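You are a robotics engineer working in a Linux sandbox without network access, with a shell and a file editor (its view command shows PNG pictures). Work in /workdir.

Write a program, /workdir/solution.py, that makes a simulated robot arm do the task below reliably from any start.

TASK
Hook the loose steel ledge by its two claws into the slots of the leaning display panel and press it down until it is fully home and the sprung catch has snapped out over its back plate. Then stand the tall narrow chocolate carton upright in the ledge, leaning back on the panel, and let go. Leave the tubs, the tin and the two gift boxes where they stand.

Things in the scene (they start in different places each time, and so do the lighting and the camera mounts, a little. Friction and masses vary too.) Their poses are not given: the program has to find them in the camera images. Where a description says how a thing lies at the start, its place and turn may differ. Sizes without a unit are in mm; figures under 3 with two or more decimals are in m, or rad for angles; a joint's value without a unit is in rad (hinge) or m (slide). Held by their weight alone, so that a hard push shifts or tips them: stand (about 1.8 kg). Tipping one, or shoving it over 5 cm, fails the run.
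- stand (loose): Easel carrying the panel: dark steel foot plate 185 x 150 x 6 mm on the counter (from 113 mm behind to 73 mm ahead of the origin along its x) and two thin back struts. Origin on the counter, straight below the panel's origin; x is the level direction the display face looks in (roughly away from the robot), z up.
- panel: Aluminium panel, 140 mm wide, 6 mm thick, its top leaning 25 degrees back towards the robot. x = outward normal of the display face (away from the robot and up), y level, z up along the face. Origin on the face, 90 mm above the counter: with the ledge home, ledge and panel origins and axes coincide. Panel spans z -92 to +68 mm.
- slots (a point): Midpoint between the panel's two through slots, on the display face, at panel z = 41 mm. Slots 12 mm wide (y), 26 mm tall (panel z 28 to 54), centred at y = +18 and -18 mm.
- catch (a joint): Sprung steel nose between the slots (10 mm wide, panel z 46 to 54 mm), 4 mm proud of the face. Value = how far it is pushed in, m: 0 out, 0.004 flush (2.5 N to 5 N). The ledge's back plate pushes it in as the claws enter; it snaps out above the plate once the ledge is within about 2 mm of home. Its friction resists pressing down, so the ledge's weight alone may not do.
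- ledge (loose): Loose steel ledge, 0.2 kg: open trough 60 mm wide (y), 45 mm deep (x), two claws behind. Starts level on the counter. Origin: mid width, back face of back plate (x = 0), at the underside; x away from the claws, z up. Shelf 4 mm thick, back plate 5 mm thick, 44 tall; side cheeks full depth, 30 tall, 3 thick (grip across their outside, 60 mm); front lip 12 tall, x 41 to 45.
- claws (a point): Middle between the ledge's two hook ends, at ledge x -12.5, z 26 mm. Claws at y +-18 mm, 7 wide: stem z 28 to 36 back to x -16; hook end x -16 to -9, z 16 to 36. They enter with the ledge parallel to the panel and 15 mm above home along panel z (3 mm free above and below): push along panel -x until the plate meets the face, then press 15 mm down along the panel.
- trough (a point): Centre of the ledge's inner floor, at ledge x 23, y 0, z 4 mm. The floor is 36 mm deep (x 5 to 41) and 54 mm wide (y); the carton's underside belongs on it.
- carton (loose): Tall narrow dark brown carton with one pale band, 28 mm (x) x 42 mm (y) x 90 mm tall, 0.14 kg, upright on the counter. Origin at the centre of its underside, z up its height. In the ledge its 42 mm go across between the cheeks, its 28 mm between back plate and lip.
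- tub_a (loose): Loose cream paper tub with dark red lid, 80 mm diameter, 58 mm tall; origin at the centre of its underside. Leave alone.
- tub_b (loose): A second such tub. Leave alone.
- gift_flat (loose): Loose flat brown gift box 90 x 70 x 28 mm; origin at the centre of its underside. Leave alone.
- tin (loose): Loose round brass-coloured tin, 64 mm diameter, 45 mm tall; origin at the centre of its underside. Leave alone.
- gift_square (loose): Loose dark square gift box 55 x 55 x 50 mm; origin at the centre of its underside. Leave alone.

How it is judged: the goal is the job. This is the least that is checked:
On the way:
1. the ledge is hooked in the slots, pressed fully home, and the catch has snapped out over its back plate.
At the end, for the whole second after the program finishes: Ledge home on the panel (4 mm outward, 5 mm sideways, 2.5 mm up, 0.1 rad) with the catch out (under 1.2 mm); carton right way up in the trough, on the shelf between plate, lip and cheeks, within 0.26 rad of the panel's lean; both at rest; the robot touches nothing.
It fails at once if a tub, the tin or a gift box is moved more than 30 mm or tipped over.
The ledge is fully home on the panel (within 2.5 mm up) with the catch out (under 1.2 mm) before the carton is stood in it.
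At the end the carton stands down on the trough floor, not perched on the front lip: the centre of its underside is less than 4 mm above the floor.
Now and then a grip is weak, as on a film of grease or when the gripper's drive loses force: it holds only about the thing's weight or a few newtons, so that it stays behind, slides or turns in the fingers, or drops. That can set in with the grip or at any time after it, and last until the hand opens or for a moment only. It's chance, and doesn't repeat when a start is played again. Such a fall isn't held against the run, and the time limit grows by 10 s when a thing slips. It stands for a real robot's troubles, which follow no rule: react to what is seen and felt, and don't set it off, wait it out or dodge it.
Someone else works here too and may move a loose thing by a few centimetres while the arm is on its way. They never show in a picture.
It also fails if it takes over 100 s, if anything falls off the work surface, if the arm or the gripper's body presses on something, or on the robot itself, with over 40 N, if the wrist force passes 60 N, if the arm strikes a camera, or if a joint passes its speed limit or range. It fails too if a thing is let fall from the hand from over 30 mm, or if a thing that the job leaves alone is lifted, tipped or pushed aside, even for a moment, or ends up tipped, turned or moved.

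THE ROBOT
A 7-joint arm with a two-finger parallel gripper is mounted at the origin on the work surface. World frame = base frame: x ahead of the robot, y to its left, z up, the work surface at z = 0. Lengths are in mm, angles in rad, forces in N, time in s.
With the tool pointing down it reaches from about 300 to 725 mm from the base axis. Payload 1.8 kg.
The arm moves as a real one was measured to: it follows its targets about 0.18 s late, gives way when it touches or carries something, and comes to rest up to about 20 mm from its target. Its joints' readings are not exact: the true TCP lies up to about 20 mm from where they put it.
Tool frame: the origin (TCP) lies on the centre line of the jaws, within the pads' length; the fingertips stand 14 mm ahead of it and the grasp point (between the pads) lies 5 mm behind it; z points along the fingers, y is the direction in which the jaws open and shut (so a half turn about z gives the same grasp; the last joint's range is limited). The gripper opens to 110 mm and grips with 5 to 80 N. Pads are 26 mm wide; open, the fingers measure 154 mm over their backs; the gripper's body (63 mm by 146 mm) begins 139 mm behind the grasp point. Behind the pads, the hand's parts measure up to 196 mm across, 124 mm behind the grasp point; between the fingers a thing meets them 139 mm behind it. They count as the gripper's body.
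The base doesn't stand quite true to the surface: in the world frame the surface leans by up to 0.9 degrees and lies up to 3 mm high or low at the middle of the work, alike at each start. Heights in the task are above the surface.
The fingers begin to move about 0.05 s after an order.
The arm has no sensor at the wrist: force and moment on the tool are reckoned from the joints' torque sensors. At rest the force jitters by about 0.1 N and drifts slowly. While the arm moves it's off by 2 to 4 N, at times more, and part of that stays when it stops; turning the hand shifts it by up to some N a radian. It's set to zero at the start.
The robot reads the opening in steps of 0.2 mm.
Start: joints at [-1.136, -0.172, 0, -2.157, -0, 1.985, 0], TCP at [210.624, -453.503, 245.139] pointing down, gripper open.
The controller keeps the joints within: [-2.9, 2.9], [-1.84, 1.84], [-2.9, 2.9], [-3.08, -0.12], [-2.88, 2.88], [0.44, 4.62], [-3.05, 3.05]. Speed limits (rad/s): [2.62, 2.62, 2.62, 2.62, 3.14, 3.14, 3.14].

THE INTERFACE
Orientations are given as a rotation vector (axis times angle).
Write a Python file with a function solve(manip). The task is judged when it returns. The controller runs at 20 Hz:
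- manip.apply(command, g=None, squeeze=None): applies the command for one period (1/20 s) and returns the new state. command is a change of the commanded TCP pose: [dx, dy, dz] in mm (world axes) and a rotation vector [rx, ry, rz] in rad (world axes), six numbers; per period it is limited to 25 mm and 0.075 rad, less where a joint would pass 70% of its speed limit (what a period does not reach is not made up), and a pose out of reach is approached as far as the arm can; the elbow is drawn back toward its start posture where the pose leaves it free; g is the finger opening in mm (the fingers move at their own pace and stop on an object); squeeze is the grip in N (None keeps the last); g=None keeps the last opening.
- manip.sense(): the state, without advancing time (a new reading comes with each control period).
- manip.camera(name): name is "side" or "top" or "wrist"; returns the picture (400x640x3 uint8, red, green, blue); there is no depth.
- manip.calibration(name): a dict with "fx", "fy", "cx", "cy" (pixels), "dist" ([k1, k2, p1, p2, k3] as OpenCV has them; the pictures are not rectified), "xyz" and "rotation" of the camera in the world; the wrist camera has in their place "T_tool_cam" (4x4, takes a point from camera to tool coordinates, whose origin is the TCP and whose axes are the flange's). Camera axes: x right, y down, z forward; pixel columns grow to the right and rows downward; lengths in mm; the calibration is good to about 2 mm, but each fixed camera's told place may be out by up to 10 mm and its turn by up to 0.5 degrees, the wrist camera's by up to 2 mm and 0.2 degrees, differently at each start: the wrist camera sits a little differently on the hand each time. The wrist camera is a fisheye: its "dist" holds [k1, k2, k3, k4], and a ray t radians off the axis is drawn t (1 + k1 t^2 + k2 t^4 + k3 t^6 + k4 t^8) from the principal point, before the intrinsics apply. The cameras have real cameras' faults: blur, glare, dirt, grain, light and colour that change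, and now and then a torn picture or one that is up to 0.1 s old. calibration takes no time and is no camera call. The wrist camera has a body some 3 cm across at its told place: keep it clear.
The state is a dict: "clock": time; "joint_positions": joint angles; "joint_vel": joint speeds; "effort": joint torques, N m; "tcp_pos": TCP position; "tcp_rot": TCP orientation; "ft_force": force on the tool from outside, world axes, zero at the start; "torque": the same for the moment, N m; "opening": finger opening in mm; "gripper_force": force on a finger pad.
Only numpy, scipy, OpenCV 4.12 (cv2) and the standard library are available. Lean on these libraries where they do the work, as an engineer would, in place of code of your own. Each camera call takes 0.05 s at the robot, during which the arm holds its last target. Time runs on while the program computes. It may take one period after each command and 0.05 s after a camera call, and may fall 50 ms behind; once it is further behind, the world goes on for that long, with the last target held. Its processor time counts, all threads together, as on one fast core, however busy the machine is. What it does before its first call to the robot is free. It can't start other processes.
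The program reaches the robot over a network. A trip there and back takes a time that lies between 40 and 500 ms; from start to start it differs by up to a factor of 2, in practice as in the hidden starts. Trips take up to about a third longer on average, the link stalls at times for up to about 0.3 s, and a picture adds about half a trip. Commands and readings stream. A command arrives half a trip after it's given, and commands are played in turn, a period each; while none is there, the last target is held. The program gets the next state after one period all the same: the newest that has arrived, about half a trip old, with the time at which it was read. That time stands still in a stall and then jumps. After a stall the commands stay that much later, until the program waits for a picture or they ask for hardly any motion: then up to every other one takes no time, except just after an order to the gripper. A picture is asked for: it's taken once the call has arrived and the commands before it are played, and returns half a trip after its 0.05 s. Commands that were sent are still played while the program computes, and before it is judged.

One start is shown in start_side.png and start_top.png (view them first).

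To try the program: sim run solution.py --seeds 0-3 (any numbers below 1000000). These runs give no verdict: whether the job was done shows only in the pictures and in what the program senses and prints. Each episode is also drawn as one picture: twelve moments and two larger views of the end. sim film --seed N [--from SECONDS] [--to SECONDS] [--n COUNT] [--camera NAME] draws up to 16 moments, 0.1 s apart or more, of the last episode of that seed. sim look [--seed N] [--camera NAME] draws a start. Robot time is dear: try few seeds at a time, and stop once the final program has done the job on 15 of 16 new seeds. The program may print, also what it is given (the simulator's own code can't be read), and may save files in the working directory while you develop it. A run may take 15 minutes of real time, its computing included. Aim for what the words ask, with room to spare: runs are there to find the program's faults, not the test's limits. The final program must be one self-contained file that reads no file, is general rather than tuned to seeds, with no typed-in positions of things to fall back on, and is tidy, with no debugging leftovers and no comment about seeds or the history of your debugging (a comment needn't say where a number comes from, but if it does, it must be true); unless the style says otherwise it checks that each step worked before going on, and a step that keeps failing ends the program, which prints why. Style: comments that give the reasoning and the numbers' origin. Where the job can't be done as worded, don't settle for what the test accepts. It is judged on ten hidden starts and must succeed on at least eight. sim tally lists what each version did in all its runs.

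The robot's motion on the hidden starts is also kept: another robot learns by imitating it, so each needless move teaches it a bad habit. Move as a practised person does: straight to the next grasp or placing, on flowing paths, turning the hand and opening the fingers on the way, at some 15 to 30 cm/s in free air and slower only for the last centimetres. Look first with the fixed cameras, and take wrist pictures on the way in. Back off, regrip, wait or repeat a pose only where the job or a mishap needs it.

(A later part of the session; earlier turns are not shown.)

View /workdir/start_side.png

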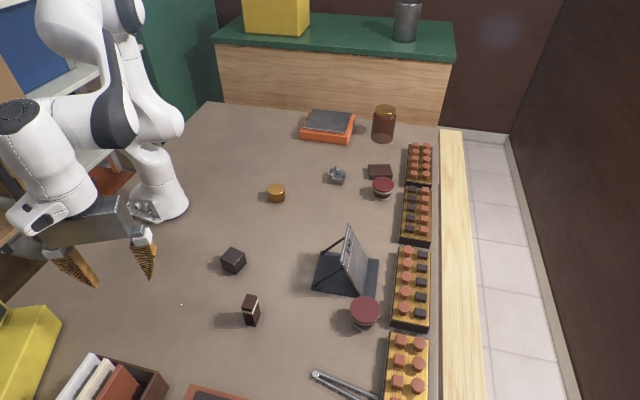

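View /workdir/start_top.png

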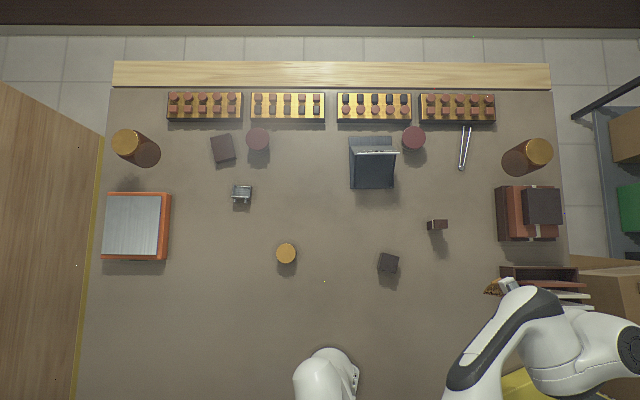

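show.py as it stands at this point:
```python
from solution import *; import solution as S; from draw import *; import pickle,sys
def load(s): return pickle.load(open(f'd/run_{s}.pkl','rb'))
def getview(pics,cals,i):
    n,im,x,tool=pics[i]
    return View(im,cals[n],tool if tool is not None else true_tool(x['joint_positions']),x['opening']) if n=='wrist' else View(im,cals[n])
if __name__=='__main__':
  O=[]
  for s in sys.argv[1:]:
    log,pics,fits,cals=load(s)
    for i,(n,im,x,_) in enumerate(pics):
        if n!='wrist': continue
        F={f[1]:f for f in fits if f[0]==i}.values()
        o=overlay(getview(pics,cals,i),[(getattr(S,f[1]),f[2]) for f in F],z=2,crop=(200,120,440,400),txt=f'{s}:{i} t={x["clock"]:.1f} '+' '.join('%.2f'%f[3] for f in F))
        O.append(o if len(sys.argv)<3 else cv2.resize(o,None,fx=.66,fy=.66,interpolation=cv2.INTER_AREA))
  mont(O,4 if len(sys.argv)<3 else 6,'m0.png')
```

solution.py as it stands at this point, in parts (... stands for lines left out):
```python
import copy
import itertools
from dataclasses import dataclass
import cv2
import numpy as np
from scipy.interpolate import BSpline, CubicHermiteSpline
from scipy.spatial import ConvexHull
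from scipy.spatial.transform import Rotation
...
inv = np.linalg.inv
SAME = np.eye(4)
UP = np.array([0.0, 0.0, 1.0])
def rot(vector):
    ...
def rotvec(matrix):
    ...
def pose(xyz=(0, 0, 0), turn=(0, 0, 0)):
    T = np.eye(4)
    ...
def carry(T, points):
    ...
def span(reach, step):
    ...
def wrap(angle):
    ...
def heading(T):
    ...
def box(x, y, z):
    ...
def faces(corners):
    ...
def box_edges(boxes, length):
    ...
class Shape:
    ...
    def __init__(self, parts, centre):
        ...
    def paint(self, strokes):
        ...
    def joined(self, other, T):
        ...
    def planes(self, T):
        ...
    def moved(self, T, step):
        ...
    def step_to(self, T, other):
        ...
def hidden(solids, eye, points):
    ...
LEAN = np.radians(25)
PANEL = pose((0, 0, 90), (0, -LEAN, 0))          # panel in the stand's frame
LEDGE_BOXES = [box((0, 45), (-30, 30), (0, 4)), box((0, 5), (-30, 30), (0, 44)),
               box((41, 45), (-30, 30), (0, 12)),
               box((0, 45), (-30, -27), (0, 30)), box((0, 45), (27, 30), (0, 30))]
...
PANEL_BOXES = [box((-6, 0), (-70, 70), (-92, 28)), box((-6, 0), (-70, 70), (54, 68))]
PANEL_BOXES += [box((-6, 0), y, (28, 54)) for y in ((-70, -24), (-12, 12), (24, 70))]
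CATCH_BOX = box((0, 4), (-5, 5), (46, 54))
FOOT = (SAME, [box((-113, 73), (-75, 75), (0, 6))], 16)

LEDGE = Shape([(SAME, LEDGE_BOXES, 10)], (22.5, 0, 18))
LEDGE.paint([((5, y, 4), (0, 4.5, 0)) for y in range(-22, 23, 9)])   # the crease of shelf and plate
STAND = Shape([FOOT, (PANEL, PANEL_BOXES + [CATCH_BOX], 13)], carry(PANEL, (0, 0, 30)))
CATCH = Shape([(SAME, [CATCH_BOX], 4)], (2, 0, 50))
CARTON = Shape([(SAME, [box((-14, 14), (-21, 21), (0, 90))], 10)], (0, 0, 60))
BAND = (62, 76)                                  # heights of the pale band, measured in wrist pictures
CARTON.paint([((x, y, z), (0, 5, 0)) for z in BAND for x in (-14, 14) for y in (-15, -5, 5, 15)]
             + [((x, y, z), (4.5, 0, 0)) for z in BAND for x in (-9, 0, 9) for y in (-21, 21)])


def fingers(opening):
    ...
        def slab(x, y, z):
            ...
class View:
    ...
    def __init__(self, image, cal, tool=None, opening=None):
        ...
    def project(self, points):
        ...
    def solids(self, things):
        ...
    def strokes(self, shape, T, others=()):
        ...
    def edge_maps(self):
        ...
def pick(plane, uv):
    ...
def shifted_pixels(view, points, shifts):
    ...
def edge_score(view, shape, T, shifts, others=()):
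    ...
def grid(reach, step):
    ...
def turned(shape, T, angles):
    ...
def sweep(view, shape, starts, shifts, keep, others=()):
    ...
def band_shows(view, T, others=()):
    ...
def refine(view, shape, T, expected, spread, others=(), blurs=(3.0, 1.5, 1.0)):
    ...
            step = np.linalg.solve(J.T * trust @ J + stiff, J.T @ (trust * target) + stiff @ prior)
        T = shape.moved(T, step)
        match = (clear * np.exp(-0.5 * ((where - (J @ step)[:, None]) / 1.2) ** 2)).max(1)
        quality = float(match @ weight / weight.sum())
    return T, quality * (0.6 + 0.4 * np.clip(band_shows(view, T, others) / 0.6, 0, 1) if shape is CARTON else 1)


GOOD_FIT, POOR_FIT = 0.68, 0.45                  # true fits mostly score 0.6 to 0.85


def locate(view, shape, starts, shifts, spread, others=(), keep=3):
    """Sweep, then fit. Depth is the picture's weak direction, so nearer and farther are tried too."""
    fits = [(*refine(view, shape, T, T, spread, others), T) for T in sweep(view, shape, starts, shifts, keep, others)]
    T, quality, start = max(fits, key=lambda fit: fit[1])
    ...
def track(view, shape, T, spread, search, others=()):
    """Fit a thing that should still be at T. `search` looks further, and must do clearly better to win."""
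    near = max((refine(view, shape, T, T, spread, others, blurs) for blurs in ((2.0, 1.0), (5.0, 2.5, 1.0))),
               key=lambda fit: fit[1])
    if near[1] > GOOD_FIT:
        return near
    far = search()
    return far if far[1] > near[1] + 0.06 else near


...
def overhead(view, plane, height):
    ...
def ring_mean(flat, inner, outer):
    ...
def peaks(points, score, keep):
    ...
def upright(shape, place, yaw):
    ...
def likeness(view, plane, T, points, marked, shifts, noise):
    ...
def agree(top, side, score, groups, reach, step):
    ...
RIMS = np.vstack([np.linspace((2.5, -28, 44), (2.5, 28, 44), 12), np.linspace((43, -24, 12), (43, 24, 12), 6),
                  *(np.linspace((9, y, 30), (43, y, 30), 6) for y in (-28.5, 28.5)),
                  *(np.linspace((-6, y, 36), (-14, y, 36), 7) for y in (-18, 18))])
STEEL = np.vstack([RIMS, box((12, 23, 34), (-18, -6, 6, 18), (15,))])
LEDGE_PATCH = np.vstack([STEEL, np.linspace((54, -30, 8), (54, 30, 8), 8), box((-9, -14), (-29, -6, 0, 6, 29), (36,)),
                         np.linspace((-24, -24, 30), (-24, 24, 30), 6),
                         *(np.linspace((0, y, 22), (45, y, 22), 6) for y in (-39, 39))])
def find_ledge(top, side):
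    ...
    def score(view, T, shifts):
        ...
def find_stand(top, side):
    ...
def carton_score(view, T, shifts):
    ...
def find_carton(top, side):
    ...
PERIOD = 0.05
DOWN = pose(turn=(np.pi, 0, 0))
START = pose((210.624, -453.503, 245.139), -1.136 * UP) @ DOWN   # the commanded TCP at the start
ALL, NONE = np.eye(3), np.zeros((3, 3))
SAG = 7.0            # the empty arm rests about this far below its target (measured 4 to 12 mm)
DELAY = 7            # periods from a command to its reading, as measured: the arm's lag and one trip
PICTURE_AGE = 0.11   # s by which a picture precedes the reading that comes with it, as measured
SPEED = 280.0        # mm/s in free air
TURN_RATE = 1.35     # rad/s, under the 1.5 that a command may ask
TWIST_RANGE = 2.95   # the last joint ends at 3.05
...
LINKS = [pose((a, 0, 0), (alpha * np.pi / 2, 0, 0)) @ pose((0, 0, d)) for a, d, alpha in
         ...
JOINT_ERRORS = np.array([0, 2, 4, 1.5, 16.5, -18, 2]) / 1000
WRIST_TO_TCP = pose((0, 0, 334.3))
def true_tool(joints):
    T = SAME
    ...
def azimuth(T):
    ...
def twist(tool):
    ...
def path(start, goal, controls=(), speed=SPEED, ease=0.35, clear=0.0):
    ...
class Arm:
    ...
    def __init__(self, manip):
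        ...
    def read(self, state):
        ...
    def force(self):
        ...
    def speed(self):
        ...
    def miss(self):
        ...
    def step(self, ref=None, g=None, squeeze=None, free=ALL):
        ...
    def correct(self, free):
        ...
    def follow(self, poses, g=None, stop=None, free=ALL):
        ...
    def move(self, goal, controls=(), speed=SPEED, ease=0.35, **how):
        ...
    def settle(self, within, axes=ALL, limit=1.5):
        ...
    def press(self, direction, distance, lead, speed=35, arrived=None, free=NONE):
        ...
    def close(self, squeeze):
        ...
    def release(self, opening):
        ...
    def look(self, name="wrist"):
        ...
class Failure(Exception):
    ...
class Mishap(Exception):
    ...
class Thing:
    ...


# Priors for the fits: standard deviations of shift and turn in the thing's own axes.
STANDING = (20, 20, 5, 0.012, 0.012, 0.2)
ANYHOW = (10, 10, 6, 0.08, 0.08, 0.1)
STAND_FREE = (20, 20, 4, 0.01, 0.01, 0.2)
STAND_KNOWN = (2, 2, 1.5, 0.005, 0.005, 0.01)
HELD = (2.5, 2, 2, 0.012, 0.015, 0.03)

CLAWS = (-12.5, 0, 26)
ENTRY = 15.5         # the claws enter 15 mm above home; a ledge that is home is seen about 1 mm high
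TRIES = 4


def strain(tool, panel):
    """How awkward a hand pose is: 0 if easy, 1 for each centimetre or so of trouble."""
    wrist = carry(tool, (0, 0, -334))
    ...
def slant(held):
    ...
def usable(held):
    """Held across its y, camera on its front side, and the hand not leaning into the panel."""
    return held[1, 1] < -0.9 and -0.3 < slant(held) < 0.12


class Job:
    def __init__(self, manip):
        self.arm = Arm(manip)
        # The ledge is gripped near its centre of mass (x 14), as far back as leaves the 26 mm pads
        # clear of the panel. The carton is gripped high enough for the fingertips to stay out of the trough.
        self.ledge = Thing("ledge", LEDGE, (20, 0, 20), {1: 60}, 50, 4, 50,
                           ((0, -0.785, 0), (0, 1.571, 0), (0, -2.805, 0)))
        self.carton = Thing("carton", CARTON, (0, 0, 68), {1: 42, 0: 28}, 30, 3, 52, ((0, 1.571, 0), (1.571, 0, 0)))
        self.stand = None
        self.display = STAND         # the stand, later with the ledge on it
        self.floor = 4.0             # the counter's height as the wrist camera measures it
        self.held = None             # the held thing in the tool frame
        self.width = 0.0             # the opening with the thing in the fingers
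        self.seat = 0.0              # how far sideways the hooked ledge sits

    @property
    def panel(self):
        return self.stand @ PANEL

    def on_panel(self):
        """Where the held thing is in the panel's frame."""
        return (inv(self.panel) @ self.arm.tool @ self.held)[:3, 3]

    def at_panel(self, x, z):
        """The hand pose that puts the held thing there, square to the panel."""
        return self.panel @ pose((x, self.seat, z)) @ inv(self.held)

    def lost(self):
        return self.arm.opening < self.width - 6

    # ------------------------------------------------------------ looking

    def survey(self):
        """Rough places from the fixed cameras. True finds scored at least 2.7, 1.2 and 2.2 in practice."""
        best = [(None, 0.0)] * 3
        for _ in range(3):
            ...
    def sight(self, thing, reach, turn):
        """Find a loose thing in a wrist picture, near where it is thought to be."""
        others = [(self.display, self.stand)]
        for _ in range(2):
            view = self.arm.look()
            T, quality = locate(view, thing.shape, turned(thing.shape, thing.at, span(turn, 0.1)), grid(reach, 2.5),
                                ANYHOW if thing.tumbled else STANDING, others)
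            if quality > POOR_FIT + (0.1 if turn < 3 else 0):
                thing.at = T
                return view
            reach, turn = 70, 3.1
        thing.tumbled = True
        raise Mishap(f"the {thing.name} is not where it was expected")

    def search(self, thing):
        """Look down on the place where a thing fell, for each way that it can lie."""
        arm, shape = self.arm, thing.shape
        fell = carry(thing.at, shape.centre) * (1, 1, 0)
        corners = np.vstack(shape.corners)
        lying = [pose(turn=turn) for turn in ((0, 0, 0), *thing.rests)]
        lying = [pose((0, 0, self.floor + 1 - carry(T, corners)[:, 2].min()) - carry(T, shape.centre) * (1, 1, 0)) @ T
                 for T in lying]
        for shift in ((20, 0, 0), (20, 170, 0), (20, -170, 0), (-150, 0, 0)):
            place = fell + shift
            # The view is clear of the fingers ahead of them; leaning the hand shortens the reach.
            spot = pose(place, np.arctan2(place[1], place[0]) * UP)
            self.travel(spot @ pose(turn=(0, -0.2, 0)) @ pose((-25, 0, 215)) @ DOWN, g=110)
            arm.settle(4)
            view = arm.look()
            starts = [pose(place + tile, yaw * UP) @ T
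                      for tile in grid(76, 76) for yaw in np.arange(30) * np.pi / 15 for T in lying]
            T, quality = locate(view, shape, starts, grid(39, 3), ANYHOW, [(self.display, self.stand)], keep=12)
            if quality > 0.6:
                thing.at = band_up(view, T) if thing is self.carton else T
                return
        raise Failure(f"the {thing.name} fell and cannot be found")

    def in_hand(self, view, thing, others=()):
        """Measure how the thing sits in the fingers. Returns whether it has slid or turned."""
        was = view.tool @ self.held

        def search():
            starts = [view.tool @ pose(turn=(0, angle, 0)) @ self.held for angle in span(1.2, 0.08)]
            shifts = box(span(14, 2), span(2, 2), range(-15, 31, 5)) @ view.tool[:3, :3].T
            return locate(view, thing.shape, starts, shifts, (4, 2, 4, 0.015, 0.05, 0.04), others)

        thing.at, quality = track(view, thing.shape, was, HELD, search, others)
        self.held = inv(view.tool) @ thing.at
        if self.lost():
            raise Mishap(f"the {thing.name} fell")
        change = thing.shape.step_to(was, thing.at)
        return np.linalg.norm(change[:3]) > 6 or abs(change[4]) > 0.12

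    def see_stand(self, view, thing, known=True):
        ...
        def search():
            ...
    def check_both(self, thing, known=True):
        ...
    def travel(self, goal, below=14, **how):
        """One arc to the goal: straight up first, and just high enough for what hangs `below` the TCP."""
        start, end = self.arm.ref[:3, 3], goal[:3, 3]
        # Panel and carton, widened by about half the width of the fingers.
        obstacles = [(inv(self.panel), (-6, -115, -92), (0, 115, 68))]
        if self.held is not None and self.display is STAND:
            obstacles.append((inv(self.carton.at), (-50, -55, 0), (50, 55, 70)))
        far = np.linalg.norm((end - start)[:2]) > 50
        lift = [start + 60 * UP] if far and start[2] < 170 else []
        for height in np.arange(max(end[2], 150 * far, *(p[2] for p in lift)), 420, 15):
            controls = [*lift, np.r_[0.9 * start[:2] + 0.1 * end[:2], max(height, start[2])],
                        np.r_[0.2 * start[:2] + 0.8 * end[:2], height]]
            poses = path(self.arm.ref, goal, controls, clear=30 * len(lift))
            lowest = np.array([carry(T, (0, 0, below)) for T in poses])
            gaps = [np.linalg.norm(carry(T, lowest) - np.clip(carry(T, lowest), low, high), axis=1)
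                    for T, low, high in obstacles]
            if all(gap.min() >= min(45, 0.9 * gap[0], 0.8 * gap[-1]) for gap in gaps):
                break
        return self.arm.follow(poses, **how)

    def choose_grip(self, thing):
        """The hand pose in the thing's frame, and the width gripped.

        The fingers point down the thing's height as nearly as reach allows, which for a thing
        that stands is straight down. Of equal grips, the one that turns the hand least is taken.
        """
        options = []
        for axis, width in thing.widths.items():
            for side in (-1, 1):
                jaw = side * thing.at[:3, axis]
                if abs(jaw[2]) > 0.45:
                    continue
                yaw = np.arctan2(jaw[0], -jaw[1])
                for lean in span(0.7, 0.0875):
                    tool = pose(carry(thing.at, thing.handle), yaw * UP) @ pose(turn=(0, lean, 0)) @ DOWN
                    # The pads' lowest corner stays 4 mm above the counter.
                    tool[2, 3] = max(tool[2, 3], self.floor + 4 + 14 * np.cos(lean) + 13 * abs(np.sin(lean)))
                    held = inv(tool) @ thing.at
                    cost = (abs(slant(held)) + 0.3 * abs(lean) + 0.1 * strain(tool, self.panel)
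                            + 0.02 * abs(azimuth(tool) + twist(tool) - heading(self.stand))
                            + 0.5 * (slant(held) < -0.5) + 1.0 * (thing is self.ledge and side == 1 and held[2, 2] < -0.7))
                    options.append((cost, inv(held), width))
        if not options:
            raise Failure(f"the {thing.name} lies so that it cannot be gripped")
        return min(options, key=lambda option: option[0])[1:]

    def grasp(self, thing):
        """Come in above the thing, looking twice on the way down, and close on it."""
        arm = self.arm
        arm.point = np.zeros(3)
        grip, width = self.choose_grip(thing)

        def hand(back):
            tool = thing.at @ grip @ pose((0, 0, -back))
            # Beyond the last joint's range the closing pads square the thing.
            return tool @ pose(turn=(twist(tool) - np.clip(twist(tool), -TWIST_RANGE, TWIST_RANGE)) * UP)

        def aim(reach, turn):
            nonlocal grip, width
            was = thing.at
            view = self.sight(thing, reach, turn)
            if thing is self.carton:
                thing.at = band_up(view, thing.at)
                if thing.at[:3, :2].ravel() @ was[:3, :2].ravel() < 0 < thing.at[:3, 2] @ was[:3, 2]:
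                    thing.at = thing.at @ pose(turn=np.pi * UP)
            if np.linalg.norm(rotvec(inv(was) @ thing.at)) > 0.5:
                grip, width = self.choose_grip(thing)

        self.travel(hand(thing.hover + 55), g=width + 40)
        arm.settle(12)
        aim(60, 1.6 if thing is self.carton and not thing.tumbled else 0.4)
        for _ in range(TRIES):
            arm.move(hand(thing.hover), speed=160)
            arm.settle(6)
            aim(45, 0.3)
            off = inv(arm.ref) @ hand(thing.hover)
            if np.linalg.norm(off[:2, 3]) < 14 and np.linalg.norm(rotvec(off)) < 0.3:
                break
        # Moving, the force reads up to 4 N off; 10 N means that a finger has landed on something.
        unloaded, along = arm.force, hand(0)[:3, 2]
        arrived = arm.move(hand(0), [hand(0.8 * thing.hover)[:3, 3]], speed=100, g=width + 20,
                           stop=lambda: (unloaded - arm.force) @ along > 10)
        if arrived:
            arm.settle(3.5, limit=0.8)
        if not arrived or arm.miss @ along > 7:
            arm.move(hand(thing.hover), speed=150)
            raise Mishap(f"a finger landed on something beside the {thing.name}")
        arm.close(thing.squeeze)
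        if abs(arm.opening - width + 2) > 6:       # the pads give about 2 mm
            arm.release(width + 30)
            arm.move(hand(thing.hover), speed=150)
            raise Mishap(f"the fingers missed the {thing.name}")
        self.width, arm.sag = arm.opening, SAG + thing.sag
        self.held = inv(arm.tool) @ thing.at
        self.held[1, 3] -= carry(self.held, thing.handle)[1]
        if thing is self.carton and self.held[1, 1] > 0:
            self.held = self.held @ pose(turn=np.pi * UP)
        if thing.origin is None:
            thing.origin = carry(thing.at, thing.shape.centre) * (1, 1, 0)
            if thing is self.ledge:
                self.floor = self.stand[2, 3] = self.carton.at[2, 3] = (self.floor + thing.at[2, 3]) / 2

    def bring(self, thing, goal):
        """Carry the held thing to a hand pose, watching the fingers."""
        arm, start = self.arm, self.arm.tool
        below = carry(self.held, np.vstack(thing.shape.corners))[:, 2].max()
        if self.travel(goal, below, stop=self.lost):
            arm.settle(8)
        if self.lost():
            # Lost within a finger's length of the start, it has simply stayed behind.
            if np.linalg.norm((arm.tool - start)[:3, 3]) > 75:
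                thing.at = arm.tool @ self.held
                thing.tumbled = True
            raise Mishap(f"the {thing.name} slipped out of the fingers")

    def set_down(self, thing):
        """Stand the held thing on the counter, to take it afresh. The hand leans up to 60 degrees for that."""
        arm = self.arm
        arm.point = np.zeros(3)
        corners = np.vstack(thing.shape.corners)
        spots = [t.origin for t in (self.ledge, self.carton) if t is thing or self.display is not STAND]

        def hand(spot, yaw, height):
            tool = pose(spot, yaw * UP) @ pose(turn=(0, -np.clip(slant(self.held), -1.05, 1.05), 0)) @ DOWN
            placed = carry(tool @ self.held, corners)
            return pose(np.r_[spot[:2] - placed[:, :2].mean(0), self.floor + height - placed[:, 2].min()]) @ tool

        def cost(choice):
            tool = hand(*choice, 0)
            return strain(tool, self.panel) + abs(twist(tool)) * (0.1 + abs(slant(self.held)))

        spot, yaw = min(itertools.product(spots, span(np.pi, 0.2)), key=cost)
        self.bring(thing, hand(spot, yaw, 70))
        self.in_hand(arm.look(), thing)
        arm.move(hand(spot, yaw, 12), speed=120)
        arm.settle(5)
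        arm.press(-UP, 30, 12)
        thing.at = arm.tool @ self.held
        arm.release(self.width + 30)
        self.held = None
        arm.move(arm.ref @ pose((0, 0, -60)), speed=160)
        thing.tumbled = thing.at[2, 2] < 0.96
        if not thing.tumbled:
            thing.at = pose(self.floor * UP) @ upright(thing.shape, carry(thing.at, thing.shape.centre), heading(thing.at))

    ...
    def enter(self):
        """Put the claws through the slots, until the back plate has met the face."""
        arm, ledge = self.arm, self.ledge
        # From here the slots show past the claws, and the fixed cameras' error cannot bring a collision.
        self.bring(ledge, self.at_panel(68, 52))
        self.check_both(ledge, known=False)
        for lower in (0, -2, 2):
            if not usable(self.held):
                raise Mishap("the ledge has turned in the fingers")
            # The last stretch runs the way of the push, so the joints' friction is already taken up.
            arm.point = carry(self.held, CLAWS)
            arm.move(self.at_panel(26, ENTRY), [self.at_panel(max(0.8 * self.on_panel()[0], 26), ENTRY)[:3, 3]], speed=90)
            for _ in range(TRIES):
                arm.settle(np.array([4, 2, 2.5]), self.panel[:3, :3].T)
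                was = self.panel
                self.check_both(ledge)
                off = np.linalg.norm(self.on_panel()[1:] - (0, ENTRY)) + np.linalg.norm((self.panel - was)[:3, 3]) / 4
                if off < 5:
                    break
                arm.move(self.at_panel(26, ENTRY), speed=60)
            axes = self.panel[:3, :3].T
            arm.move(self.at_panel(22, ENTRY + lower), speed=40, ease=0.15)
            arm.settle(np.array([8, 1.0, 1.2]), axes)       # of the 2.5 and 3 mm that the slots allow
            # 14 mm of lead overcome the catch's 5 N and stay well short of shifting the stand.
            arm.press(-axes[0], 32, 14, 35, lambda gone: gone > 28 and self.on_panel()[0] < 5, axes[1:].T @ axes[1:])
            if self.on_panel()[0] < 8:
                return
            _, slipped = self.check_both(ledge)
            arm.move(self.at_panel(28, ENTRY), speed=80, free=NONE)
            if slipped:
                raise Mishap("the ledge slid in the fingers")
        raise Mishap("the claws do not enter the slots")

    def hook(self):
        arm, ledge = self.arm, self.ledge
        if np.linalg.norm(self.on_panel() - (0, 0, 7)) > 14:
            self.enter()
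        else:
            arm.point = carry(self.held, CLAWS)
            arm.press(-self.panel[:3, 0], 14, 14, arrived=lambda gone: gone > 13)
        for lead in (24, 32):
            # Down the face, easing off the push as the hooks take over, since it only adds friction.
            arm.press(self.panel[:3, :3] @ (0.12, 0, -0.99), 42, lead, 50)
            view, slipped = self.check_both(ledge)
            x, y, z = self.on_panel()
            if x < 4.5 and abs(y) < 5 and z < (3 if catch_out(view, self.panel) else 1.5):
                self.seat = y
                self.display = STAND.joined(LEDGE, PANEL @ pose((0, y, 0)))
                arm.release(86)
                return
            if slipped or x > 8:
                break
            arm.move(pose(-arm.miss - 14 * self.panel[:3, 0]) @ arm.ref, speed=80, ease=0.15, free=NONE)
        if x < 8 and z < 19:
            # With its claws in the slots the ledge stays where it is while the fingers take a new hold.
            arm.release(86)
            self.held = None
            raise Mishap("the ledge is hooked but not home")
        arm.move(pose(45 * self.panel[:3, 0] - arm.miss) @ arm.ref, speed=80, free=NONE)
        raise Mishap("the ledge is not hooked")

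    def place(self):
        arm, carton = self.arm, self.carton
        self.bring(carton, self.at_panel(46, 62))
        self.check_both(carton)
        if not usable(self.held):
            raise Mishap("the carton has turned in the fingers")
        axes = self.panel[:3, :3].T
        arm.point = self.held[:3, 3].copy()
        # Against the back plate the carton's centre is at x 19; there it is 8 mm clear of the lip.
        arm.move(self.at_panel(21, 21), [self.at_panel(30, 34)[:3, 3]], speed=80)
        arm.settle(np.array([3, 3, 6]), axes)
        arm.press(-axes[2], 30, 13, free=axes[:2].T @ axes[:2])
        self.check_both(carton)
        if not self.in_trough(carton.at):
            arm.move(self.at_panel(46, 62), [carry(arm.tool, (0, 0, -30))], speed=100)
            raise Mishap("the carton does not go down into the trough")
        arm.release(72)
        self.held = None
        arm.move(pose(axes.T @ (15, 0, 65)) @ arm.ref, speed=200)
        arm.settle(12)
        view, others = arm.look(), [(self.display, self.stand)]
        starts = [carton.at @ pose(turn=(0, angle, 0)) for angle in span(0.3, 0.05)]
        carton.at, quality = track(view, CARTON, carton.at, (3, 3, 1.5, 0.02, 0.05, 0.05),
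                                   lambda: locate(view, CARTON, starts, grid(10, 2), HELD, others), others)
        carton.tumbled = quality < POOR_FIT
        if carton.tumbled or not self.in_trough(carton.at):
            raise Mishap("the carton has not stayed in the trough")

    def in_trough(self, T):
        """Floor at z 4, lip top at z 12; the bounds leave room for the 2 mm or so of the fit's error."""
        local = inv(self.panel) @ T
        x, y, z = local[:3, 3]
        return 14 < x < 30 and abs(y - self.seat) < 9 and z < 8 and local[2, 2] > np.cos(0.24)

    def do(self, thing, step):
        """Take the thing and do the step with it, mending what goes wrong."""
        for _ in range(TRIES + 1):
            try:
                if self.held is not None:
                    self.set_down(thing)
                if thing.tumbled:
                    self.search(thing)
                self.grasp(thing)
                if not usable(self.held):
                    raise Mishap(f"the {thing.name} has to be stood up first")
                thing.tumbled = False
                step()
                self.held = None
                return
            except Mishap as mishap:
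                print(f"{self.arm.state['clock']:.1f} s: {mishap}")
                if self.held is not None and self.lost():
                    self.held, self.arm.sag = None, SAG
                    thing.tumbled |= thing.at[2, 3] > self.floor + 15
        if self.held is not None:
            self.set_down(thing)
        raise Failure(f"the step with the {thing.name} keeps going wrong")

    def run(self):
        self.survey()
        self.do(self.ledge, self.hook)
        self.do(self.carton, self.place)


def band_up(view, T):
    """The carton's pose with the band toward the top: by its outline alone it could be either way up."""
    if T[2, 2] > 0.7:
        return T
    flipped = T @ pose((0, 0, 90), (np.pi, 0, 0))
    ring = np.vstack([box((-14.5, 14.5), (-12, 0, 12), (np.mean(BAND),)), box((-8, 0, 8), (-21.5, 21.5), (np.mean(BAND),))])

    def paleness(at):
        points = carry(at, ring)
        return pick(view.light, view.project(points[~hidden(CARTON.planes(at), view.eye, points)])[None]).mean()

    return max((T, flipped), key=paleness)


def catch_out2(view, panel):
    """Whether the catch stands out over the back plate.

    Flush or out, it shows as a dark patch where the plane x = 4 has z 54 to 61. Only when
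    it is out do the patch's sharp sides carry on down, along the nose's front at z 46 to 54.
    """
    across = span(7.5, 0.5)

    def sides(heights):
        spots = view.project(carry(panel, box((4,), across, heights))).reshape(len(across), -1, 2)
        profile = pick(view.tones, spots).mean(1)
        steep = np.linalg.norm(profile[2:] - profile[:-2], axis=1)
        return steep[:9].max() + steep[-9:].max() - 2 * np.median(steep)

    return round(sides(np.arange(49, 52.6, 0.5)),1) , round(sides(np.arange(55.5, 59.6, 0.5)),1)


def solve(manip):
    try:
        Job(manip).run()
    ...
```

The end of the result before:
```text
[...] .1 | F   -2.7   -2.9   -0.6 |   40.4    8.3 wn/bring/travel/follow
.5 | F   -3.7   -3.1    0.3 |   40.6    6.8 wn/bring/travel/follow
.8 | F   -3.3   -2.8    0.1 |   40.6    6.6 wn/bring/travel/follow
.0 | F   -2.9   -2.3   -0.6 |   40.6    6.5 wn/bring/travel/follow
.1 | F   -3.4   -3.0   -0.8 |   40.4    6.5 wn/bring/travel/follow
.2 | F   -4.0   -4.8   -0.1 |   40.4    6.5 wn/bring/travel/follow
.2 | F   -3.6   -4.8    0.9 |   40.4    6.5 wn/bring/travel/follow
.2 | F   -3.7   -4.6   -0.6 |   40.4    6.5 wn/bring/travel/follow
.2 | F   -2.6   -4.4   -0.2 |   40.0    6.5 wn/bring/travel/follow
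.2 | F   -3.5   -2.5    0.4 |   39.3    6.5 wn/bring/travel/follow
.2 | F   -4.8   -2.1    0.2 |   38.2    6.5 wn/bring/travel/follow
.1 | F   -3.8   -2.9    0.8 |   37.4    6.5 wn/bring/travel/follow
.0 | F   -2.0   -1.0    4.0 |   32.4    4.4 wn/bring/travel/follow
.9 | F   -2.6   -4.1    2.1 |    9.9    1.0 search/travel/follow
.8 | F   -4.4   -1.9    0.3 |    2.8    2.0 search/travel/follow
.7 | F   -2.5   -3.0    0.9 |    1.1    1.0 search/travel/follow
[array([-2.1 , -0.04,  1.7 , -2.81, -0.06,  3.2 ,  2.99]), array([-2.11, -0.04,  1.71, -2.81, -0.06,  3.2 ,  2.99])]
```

```bash
cd /workdir; python3 - <<'E'
def sub(s,a,b):
    assert s.count(a)==1,(s.count(a),a); return s.replace(a,b)
s=open('p_vis.py').read()
s=sub(s,"CATCH = Shape([(SAME, [CATCH_BOX], 4)], (2, 0, 50))\n","")
open('p_vis.py','w').write(s)
s=open('p_fix.py').read()
s=sub(s,"near[1] + 0.06","near[1] + 0.08")
s=sub(s,"0.68, 0.45 ","0.66, 0.5  ")
open('p_fix.py','w').write(s)
s=open('p_job.py').read()
s=sub(s,"catch_out2","catch_out")
s=sub(s,"    return round(sides(np.arange(49, 52.6, 0.5)),1) , round(sides(np.arange(55.5, 59.6, 0.5)),1)","    # The ratio was 0.2 to 0.6 with the catch out and 0.03 with it flush.\n    return sides(np.arange(49, 52.6, 0.5)) > 0.12 * sides(np.arange(55.5, 59.6, 0.5))")
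s=sub(s,"HELD = (2.5, 2, 2, 0.012, 0.015, 0.03)","HELD = (2.5, 2, 1, 0.012, 0.008, 0.03)     # tight in depth and pitch, which one picture confuses")
s=sub(s,"ENTRY = 15.5         # the claws enter 15 mm above home; a ledge that is home is seen about 1 mm high","ENTRY = 15.0         # the claws enter this far above home")
s=sub(s,"        self.width = 0.0 ","        self.gripped = None          # the same as it was at the grasp or after a slip: the prior for later fits\n        self.width = 0.0 ")
s=sub(s,'''    # ------------------------------------------------------------ looking''','''    def weak(self, thing):
        return max(state["gripper_force"] for state in self.arm.states[-2:]) < 0.5 * thing.squeeze

    # ------------------------------------------------------------ looking''')
a=s.index('        others = [(self.display, self.stand)]\n        for _ in range(2):'); b=s.index('    def search(self')
s=s[:a]+'''        fits = []
        for reach, turn in ((reach, turn), (70, 3.1)):
            view = self.arm.look()
            T, quality = locate(view, thing.shape, turned(thing.shape, thing.at, span(turn, 0.1)), grid(reach, 2.5),
                                ANYHOW if thing.tumbled else STANDING, [(self.display, self.stand)])
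            fits.append((quality, T))
            if quality > 0.58:
                break
        quality, T = max(fits, key=lambda fit: fit[0])
        if quality < POOR_FIT:
            thing.tumbled = True
            raise Mishap(f"the {thing.name} is not where it was expected")
        thing.at = T

'''+s[b:]
s=sub(s,'''            starts = [pose(place + tile, yaw * UP) @ T
                      for tile in grid(76, 76) for yaw in np.arange(30) * np.pi / 15 for T in lying]
            T, quality = locate(view, shape, starts, grid(39, 3), ANYHOW, [(self.display, self.stand)], keep=12)
            if quality > 0.6:
                thing.at = band_up(view, T) if thing is self.carton else T
                return
''','''            yaws = np.arange(30) * np.pi / 15
            T, quality = max((locate(view, shape, [pose(place + tile, yaw * UP) @ T for tile in grid(76, 76) for yaw in yaws],
                                     grid(39, 3), ANYHOW, [(self.display, self.stand)], keep=6) for T in lying),
                             key=lambda fit: fit[1])
            if quality > 0.6:
                thing.at = T
                return
''')
s=sub(s,"        was = view.tool @ self.held\n","        was = view.tool @ self.gripped\n")
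s=sub(s,"@ pose(turn=(0, angle, 0)) @ self.held for","@ pose(turn=(0, angle, 0)) @ self.gripped for")
s=sub(s,"        return np.linalg.norm(change[:3]) > 6 or abs(change[4]) > 0.12\n","""        slipped = np.linalg.norm(change[:3]) > 6 or abs(change[4]) > 0.1
        if slipped:
            self.gripped = self.held
        return slipped
""")
s=sub(s,"        far = np.linalg.norm((end - start)[:2]) > 50\n","        far = np.linalg.norm((end - start)[:2]) > 50 or np.linalg.norm(rotvec(inv(self.arm.ref) @ goal)) > 0.5\n")
s=sub(s,"span(0.7, 0.0875)","span(0.525, 0.0875)")
s=sub(s,'''                    cost = (abs(slant(held)) + 0.3 * abs(lean) + 0.1 * strain(tool, self.panel)
                            + 0.02 * abs(azimuth(tool) + twist(tool) - heading(self.stand))
                            + 0.5 * (slant(held) < -0.5) + 1.0 * (thing is self.ledge and side == 1 and held[2, 2] < -0.7))
''','''                    # Grips that need a regrasp cost more, and so do those that would tip the camera to the counter.
                    regrasp = axis != 1 or (thing is self.ledge and side == 1)
                    cost = (abs(slant(held)) + 0.3 * abs(lean) + 0.1 * strain(tool, self.panel)
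                            + 0.02 * abs(azimuth(tool) + twist(tool) - heading(self.stand))
                            + 0.6 * regrasp + 1.0 * (slant(held) < -0.6))
''')
s=sub(s,'''            view = self.sight(thing, reach, turn)
            if thing is self.carton:
                thing.at = band_up(view, thing.at)
                if thing.at[:3, :2].ravel() @ was[:3, :2].ravel() < 0 < thing.at[:3, 2] @ was[:3, 2]:
                    thing.at = thing.at @ pose(turn=np.pi * UP)
''','''            self.sight(thing, reach, turn)
            if thing is self.carton and thing.at[:3, 1] @ was[:3, 1] < 0:
                thing.at = thing.at @ HALF_TURN      # the carton looks the same either way round
''')
s=sub(s,"self.held = self.held @ pose(turn=np.pi * UP)\n","self.held = self.held @ HALF_TURN\n        self.gripped = self.held\n")
s=sub(s,"TRIES = 4\n","HALF_TURN = pose(turn=np.pi * UP)\nTRIES = 4\n")
s=sub(s,'''    def bring(self, thing, goal):
        """Carry the held thing to a hand pose, watching the fingers."""
        arm, start = self.arm, self.arm.tool
        below = carry(self.held, np.vstack(thing.shape.corners))[:, 2].max()
        if self.travel(goal, below, stop=self.lost):
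            arm.settle(8)
        if self.lost():
            # Lost within a finger's length of the start, it has simply stayed behind.
            if np.linalg.norm((arm.tool - start)[:3, 3]) > 75:
                thing.at = arm.tool @ self.held
                thing.tumbled = True
            raise Mishap(f"the {thing.name} slipped out of the fingers")
''','''    def bring(self, thing, goal, wary=True):
        """Carry the held thing to a hand pose, watching the fingers.

        If `wary`, a grip that goes weak early on is given up while the counter is still near.
        """
        arm, start = self.arm, self.arm.tool
        below = carry(self.held, np.vstack(thing.shape.corners))[:, 2].max()

        def early():
            return np.linalg.norm((arm.tool - start)[:3, 3]) < 75

        arrived = self.travel(goal, below, stop=lambda: self.lost() or (wary and early() and self.weak(thing)))
        if arrived:
            arm.settle(8)
        if self.lost():
            if not early():      # otherwise it has simply stayed behind
                thing.at = arm.tool @ self.held
            raise Mishap(f"the {thing.name} slipped out of the fingers")
        if not arrived:
            raise Mishap(f"the grip on the {thing.name} has gone weak")
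''')
s=sub(s,"-np.clip(slant(self.held), -1.05, 1.05)","-np.clip(slant(self.held), -0.6, 1.1)").replace("The hand leans up to 60 degrees for that.","The hand leans up to 63 degrees for that.")
s=sub(s,"            return strain(tool, self.panel) + abs(twist(tool)) * (0.1 + abs(slant(self.held)))\n","""            return (strain(tool, self.panel) + abs(twist(tool) * slant(self.held))
                    + 0.3 * abs(twist(tool) - twist(arm.ref)) + np.linalg.norm((tool - arm.ref)[:2, 3]) / 500)
""")
s=sub(s,"self.bring(thing, hand(spot, yaw, 70))","self.bring(thing, hand(spot, yaw, 55), wary=False)")
s=sub(s,'''                raise Mishap("the ledge has turned in the fingers")
''','''                raise Mishap("the ledge has turned in the fingers")
            if self.weak(ledge):
                raise Mishap("the grip is too weak to push the catch in")
''')
s=sub(s,'''        for lead in (24, 32):
            # Down the face, easing off the push as the hooks take over, since it only adds friction.
            arm.press(self.panel[:3, :3] @ (0.12, 0, -0.99), 42, lead, 50)
''','''        for lead in (26, 32):
            # Down the face, easing off the push as the hooks take over, since it only adds friction.
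            # The first lead gives about 15 N.
            arm.press(self.panel[:3, :3] @ (0.12, 0, -0.99), 18 + lead, lead, 60,
                      lambda gone: gone > 12 + lead and arm.speed < 4)
''')
s=sub(s,"            if x < 4.5 and abs(y) < 5 and z < (3 if catch_out(view, self.panel) else 1.5):","""            # Glare can hide the catch; a ledge that sits at home after the harder press passes without it.
            if x < 4.5 and abs(y) < 5 and z < 3.5 and (catch_out(view, self.panel) or (lead > 30 and z < 1)):""")
a=s.index('        view, others = arm.look(), [(self'); b=s.index('    def in_trough')
s=s[:a]+'''        placed, others = carton.at, [(self.display, self.stand)]
        starts = [placed @ pose(turn=(0, angle, 0)) for angle in span(0.3, 0.05)]
        for _ in range(3):
            view = arm.look()
            carton.at, quality = track(view, CARTON, placed, (3, 3, 1.5, 0.02, 0.05, 0.05),
                                       lambda: locate(view, CARTON, starts, grid(10, 2), HELD, others), others)
            if quality > POOR_FIT and self.in_trough(carton.at):
                return
        carton.tumbled = quality < POOR_FIT
        raise Mishap("the carton has not stayed in the trough")

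'''+s[b:]
a=s.index('def band_up'); b=s.index('def catch_out'); s=s[:a]+s[b:]
s=sub(s,"thing.tumbled |= thing.at[2, 3] > self.floor + 15","thing.tumbled |= carry(thing.at, np.vstack(thing.shape.corners))[:, 2].min() > self.floor + 15")
open('p_job.py','w').write(s)
E
cat p_vis.py p_fix.py p_arm.py p_job.py > solution.py
cat > t8.py <<'E'
from show import *
import types
np.set_printoptions(precision=1,suppress=True,linewidth=220)
# offline: replay the carton fits that went wrong
for s,i,j in (6,11,10),(7,9,None),(7,11,None):
    log,pics,fits,cals=load(s); v=getview(pics,cals,i)
    for f in fits:
        if f[0]==i and f[1]=='CARTON': print(s,i,'old fit now scores',refine(v,CARTON,f[2],f[2],HELD)[1])
for s in 5,6,7,8:
    log,pics,fits,cals=load(s)
    print(s,[(f[0],round(f[3],2),round(refine(getview(pics,cals,f[0]),getattr(S,f[1]),f[2],f[2],HELD)[1],2),round(band_shows(getview(pics,cals,f[0]),f[2]),2)) for f in fits if f[1]=='CARTON'][:12])
log,pics,fits,cals=load(7); St=[f for f in fits if f[1]=='STAND'][-1][2]
for i in 13,16:
    v=getview(pics,cals,i); J=Job.__new__(Job); 
    arm=types.SimpleNamespace(look=lambda:v,settle=lambda *a:0); J.arm=arm; J.travel=lambda *a,**k:0; J.floor=4; J.display=STAND; J.stand=St
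    th=Thing("carton", CARTON, (0, 0, 68), {1: 42, 0: 28}, 30, 3, 52, ((0, 1.571, 0), (1.571, 0, 0))); th.at=pose(v.tool[:3,3]); import time; t=time.time(); J.search(th); print(th.at,time.time()-t)
    cv2.imwrite(f'm{i%2}.png',overlay(v,[(CARTON,th.at)],z=2,crop=(0,0,640,400)))
E
python3 t8.py
```

View /workdir/m0.png

```text
6 11 old fit now scores 0.536266619073427
7 9 old fit now scores 0.747362360183033
7 11 old fit now scores 0.2638788184521254
5 [(7, 0.91, np.float64(0.73), 0.31), (8, 0.86, np.float64(0.86), 0.7), (9, 0.84, np.float64(0.83), 0.68), (10, 0.87, np.float64(0.7), 0.34), (11, 0.86, np.float64(0.78), 0.51), (12, 0.82, np.float64(0.82), 0.68), (13, 0.88, np.float64(0.74), 0.35), (14, 0.86, np.float64(0.74), 0.4), (15, 0.83, np.float64(0.83), 0.67), (16, 0.89, np.float64(0.72), 0.31), (17, 0.86, np.float64(0.79), 0.48), (18, 0.82, np.float64(0.82), 0.66)]
6 [(7, 0.75, np.float64(0.66), 0.42), (8, 0.78, np.float64(0.75), 0.56), (9, 0.71, np.float64(0.7), 0.86), (10, 0.69, np.float64(0.66), 0.82), (11, 0.8, np.float64(0.54), 0.28), (12, 0.57, np.float64(0.54), 0.5), (13, 0.69, np.float64(0.4), 0.11), (14, 0.59, np.float64(0.32), 0.01), (15, 0.49, np.float64(0.27), -0.17), (16, 0.59, np.float64(0.28), -0.0), (17, 0.53, np.float64(0.33), -0.01), (18, 0.62, np.float64(0.28), -0.12)]
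7 [(7, 0.74, np.float64(0.76), 0.96), (8, 0.8, np.float64(0.8), 0.97), (9, 0.93, np.float64(0.75), 0.4), (10, 0.94, np.float64(0.79), 0.39), (11, 0.53, np.float64(0.26), -0.1), (12, 0.42, np.float64(0.32), 0.27), (13, 0.79, np.float64(0.74), 0.87), (14, 0.72, np.float64(0.73), 0.7), (15, 0.67, np.float64(0.67), 0.91), (16, 0.81, np.float64(0.59), 0.34), (17, 0.69, np.float64(0.47), 0.29), (18, 0.59, np.float64(0.27), 0.22)]
8 [(7, 0.87, np.float64(0.61), 0.15), (8, 0.8, np.float64(0.67), 0.35), (9, 0.8, np.float64(0.78), 0.55), (10, 0.88, np.float64(0.67), 0.22), (11, 0.88, np.float64(0.72), 0.33), (12, 0.84, np.float64(0.78), 0.5), (13, 0.88, np.float64(0.6), 0.13), (14, 0.88, np.float64(0.73), 0.34), (15, 0.82, np.float64(0.81), 0.58), (16, 0.89, np.float64(0.69), 0.27), (17, 0.88, np.float64(0.71), 0.3), (18, 0.83, np.float64(0.83), 0.61)]
[[   0.    -0.4   -0.9  507.9]
 [   0.    -0.9    0.4 -221.6]
 [  -1.    -0.    -0.    18. ]
 [   0.     0.     0.     1. ]] 0.9361107349395752
[[  -0.    -0.1   -1.   510.4]
 [   0.    -1.     0.1 -218.9]
 [  -1.    -0.     0.    14.4]
 [   0.     0.     0.     1. ]] 0.9909799098968506
```

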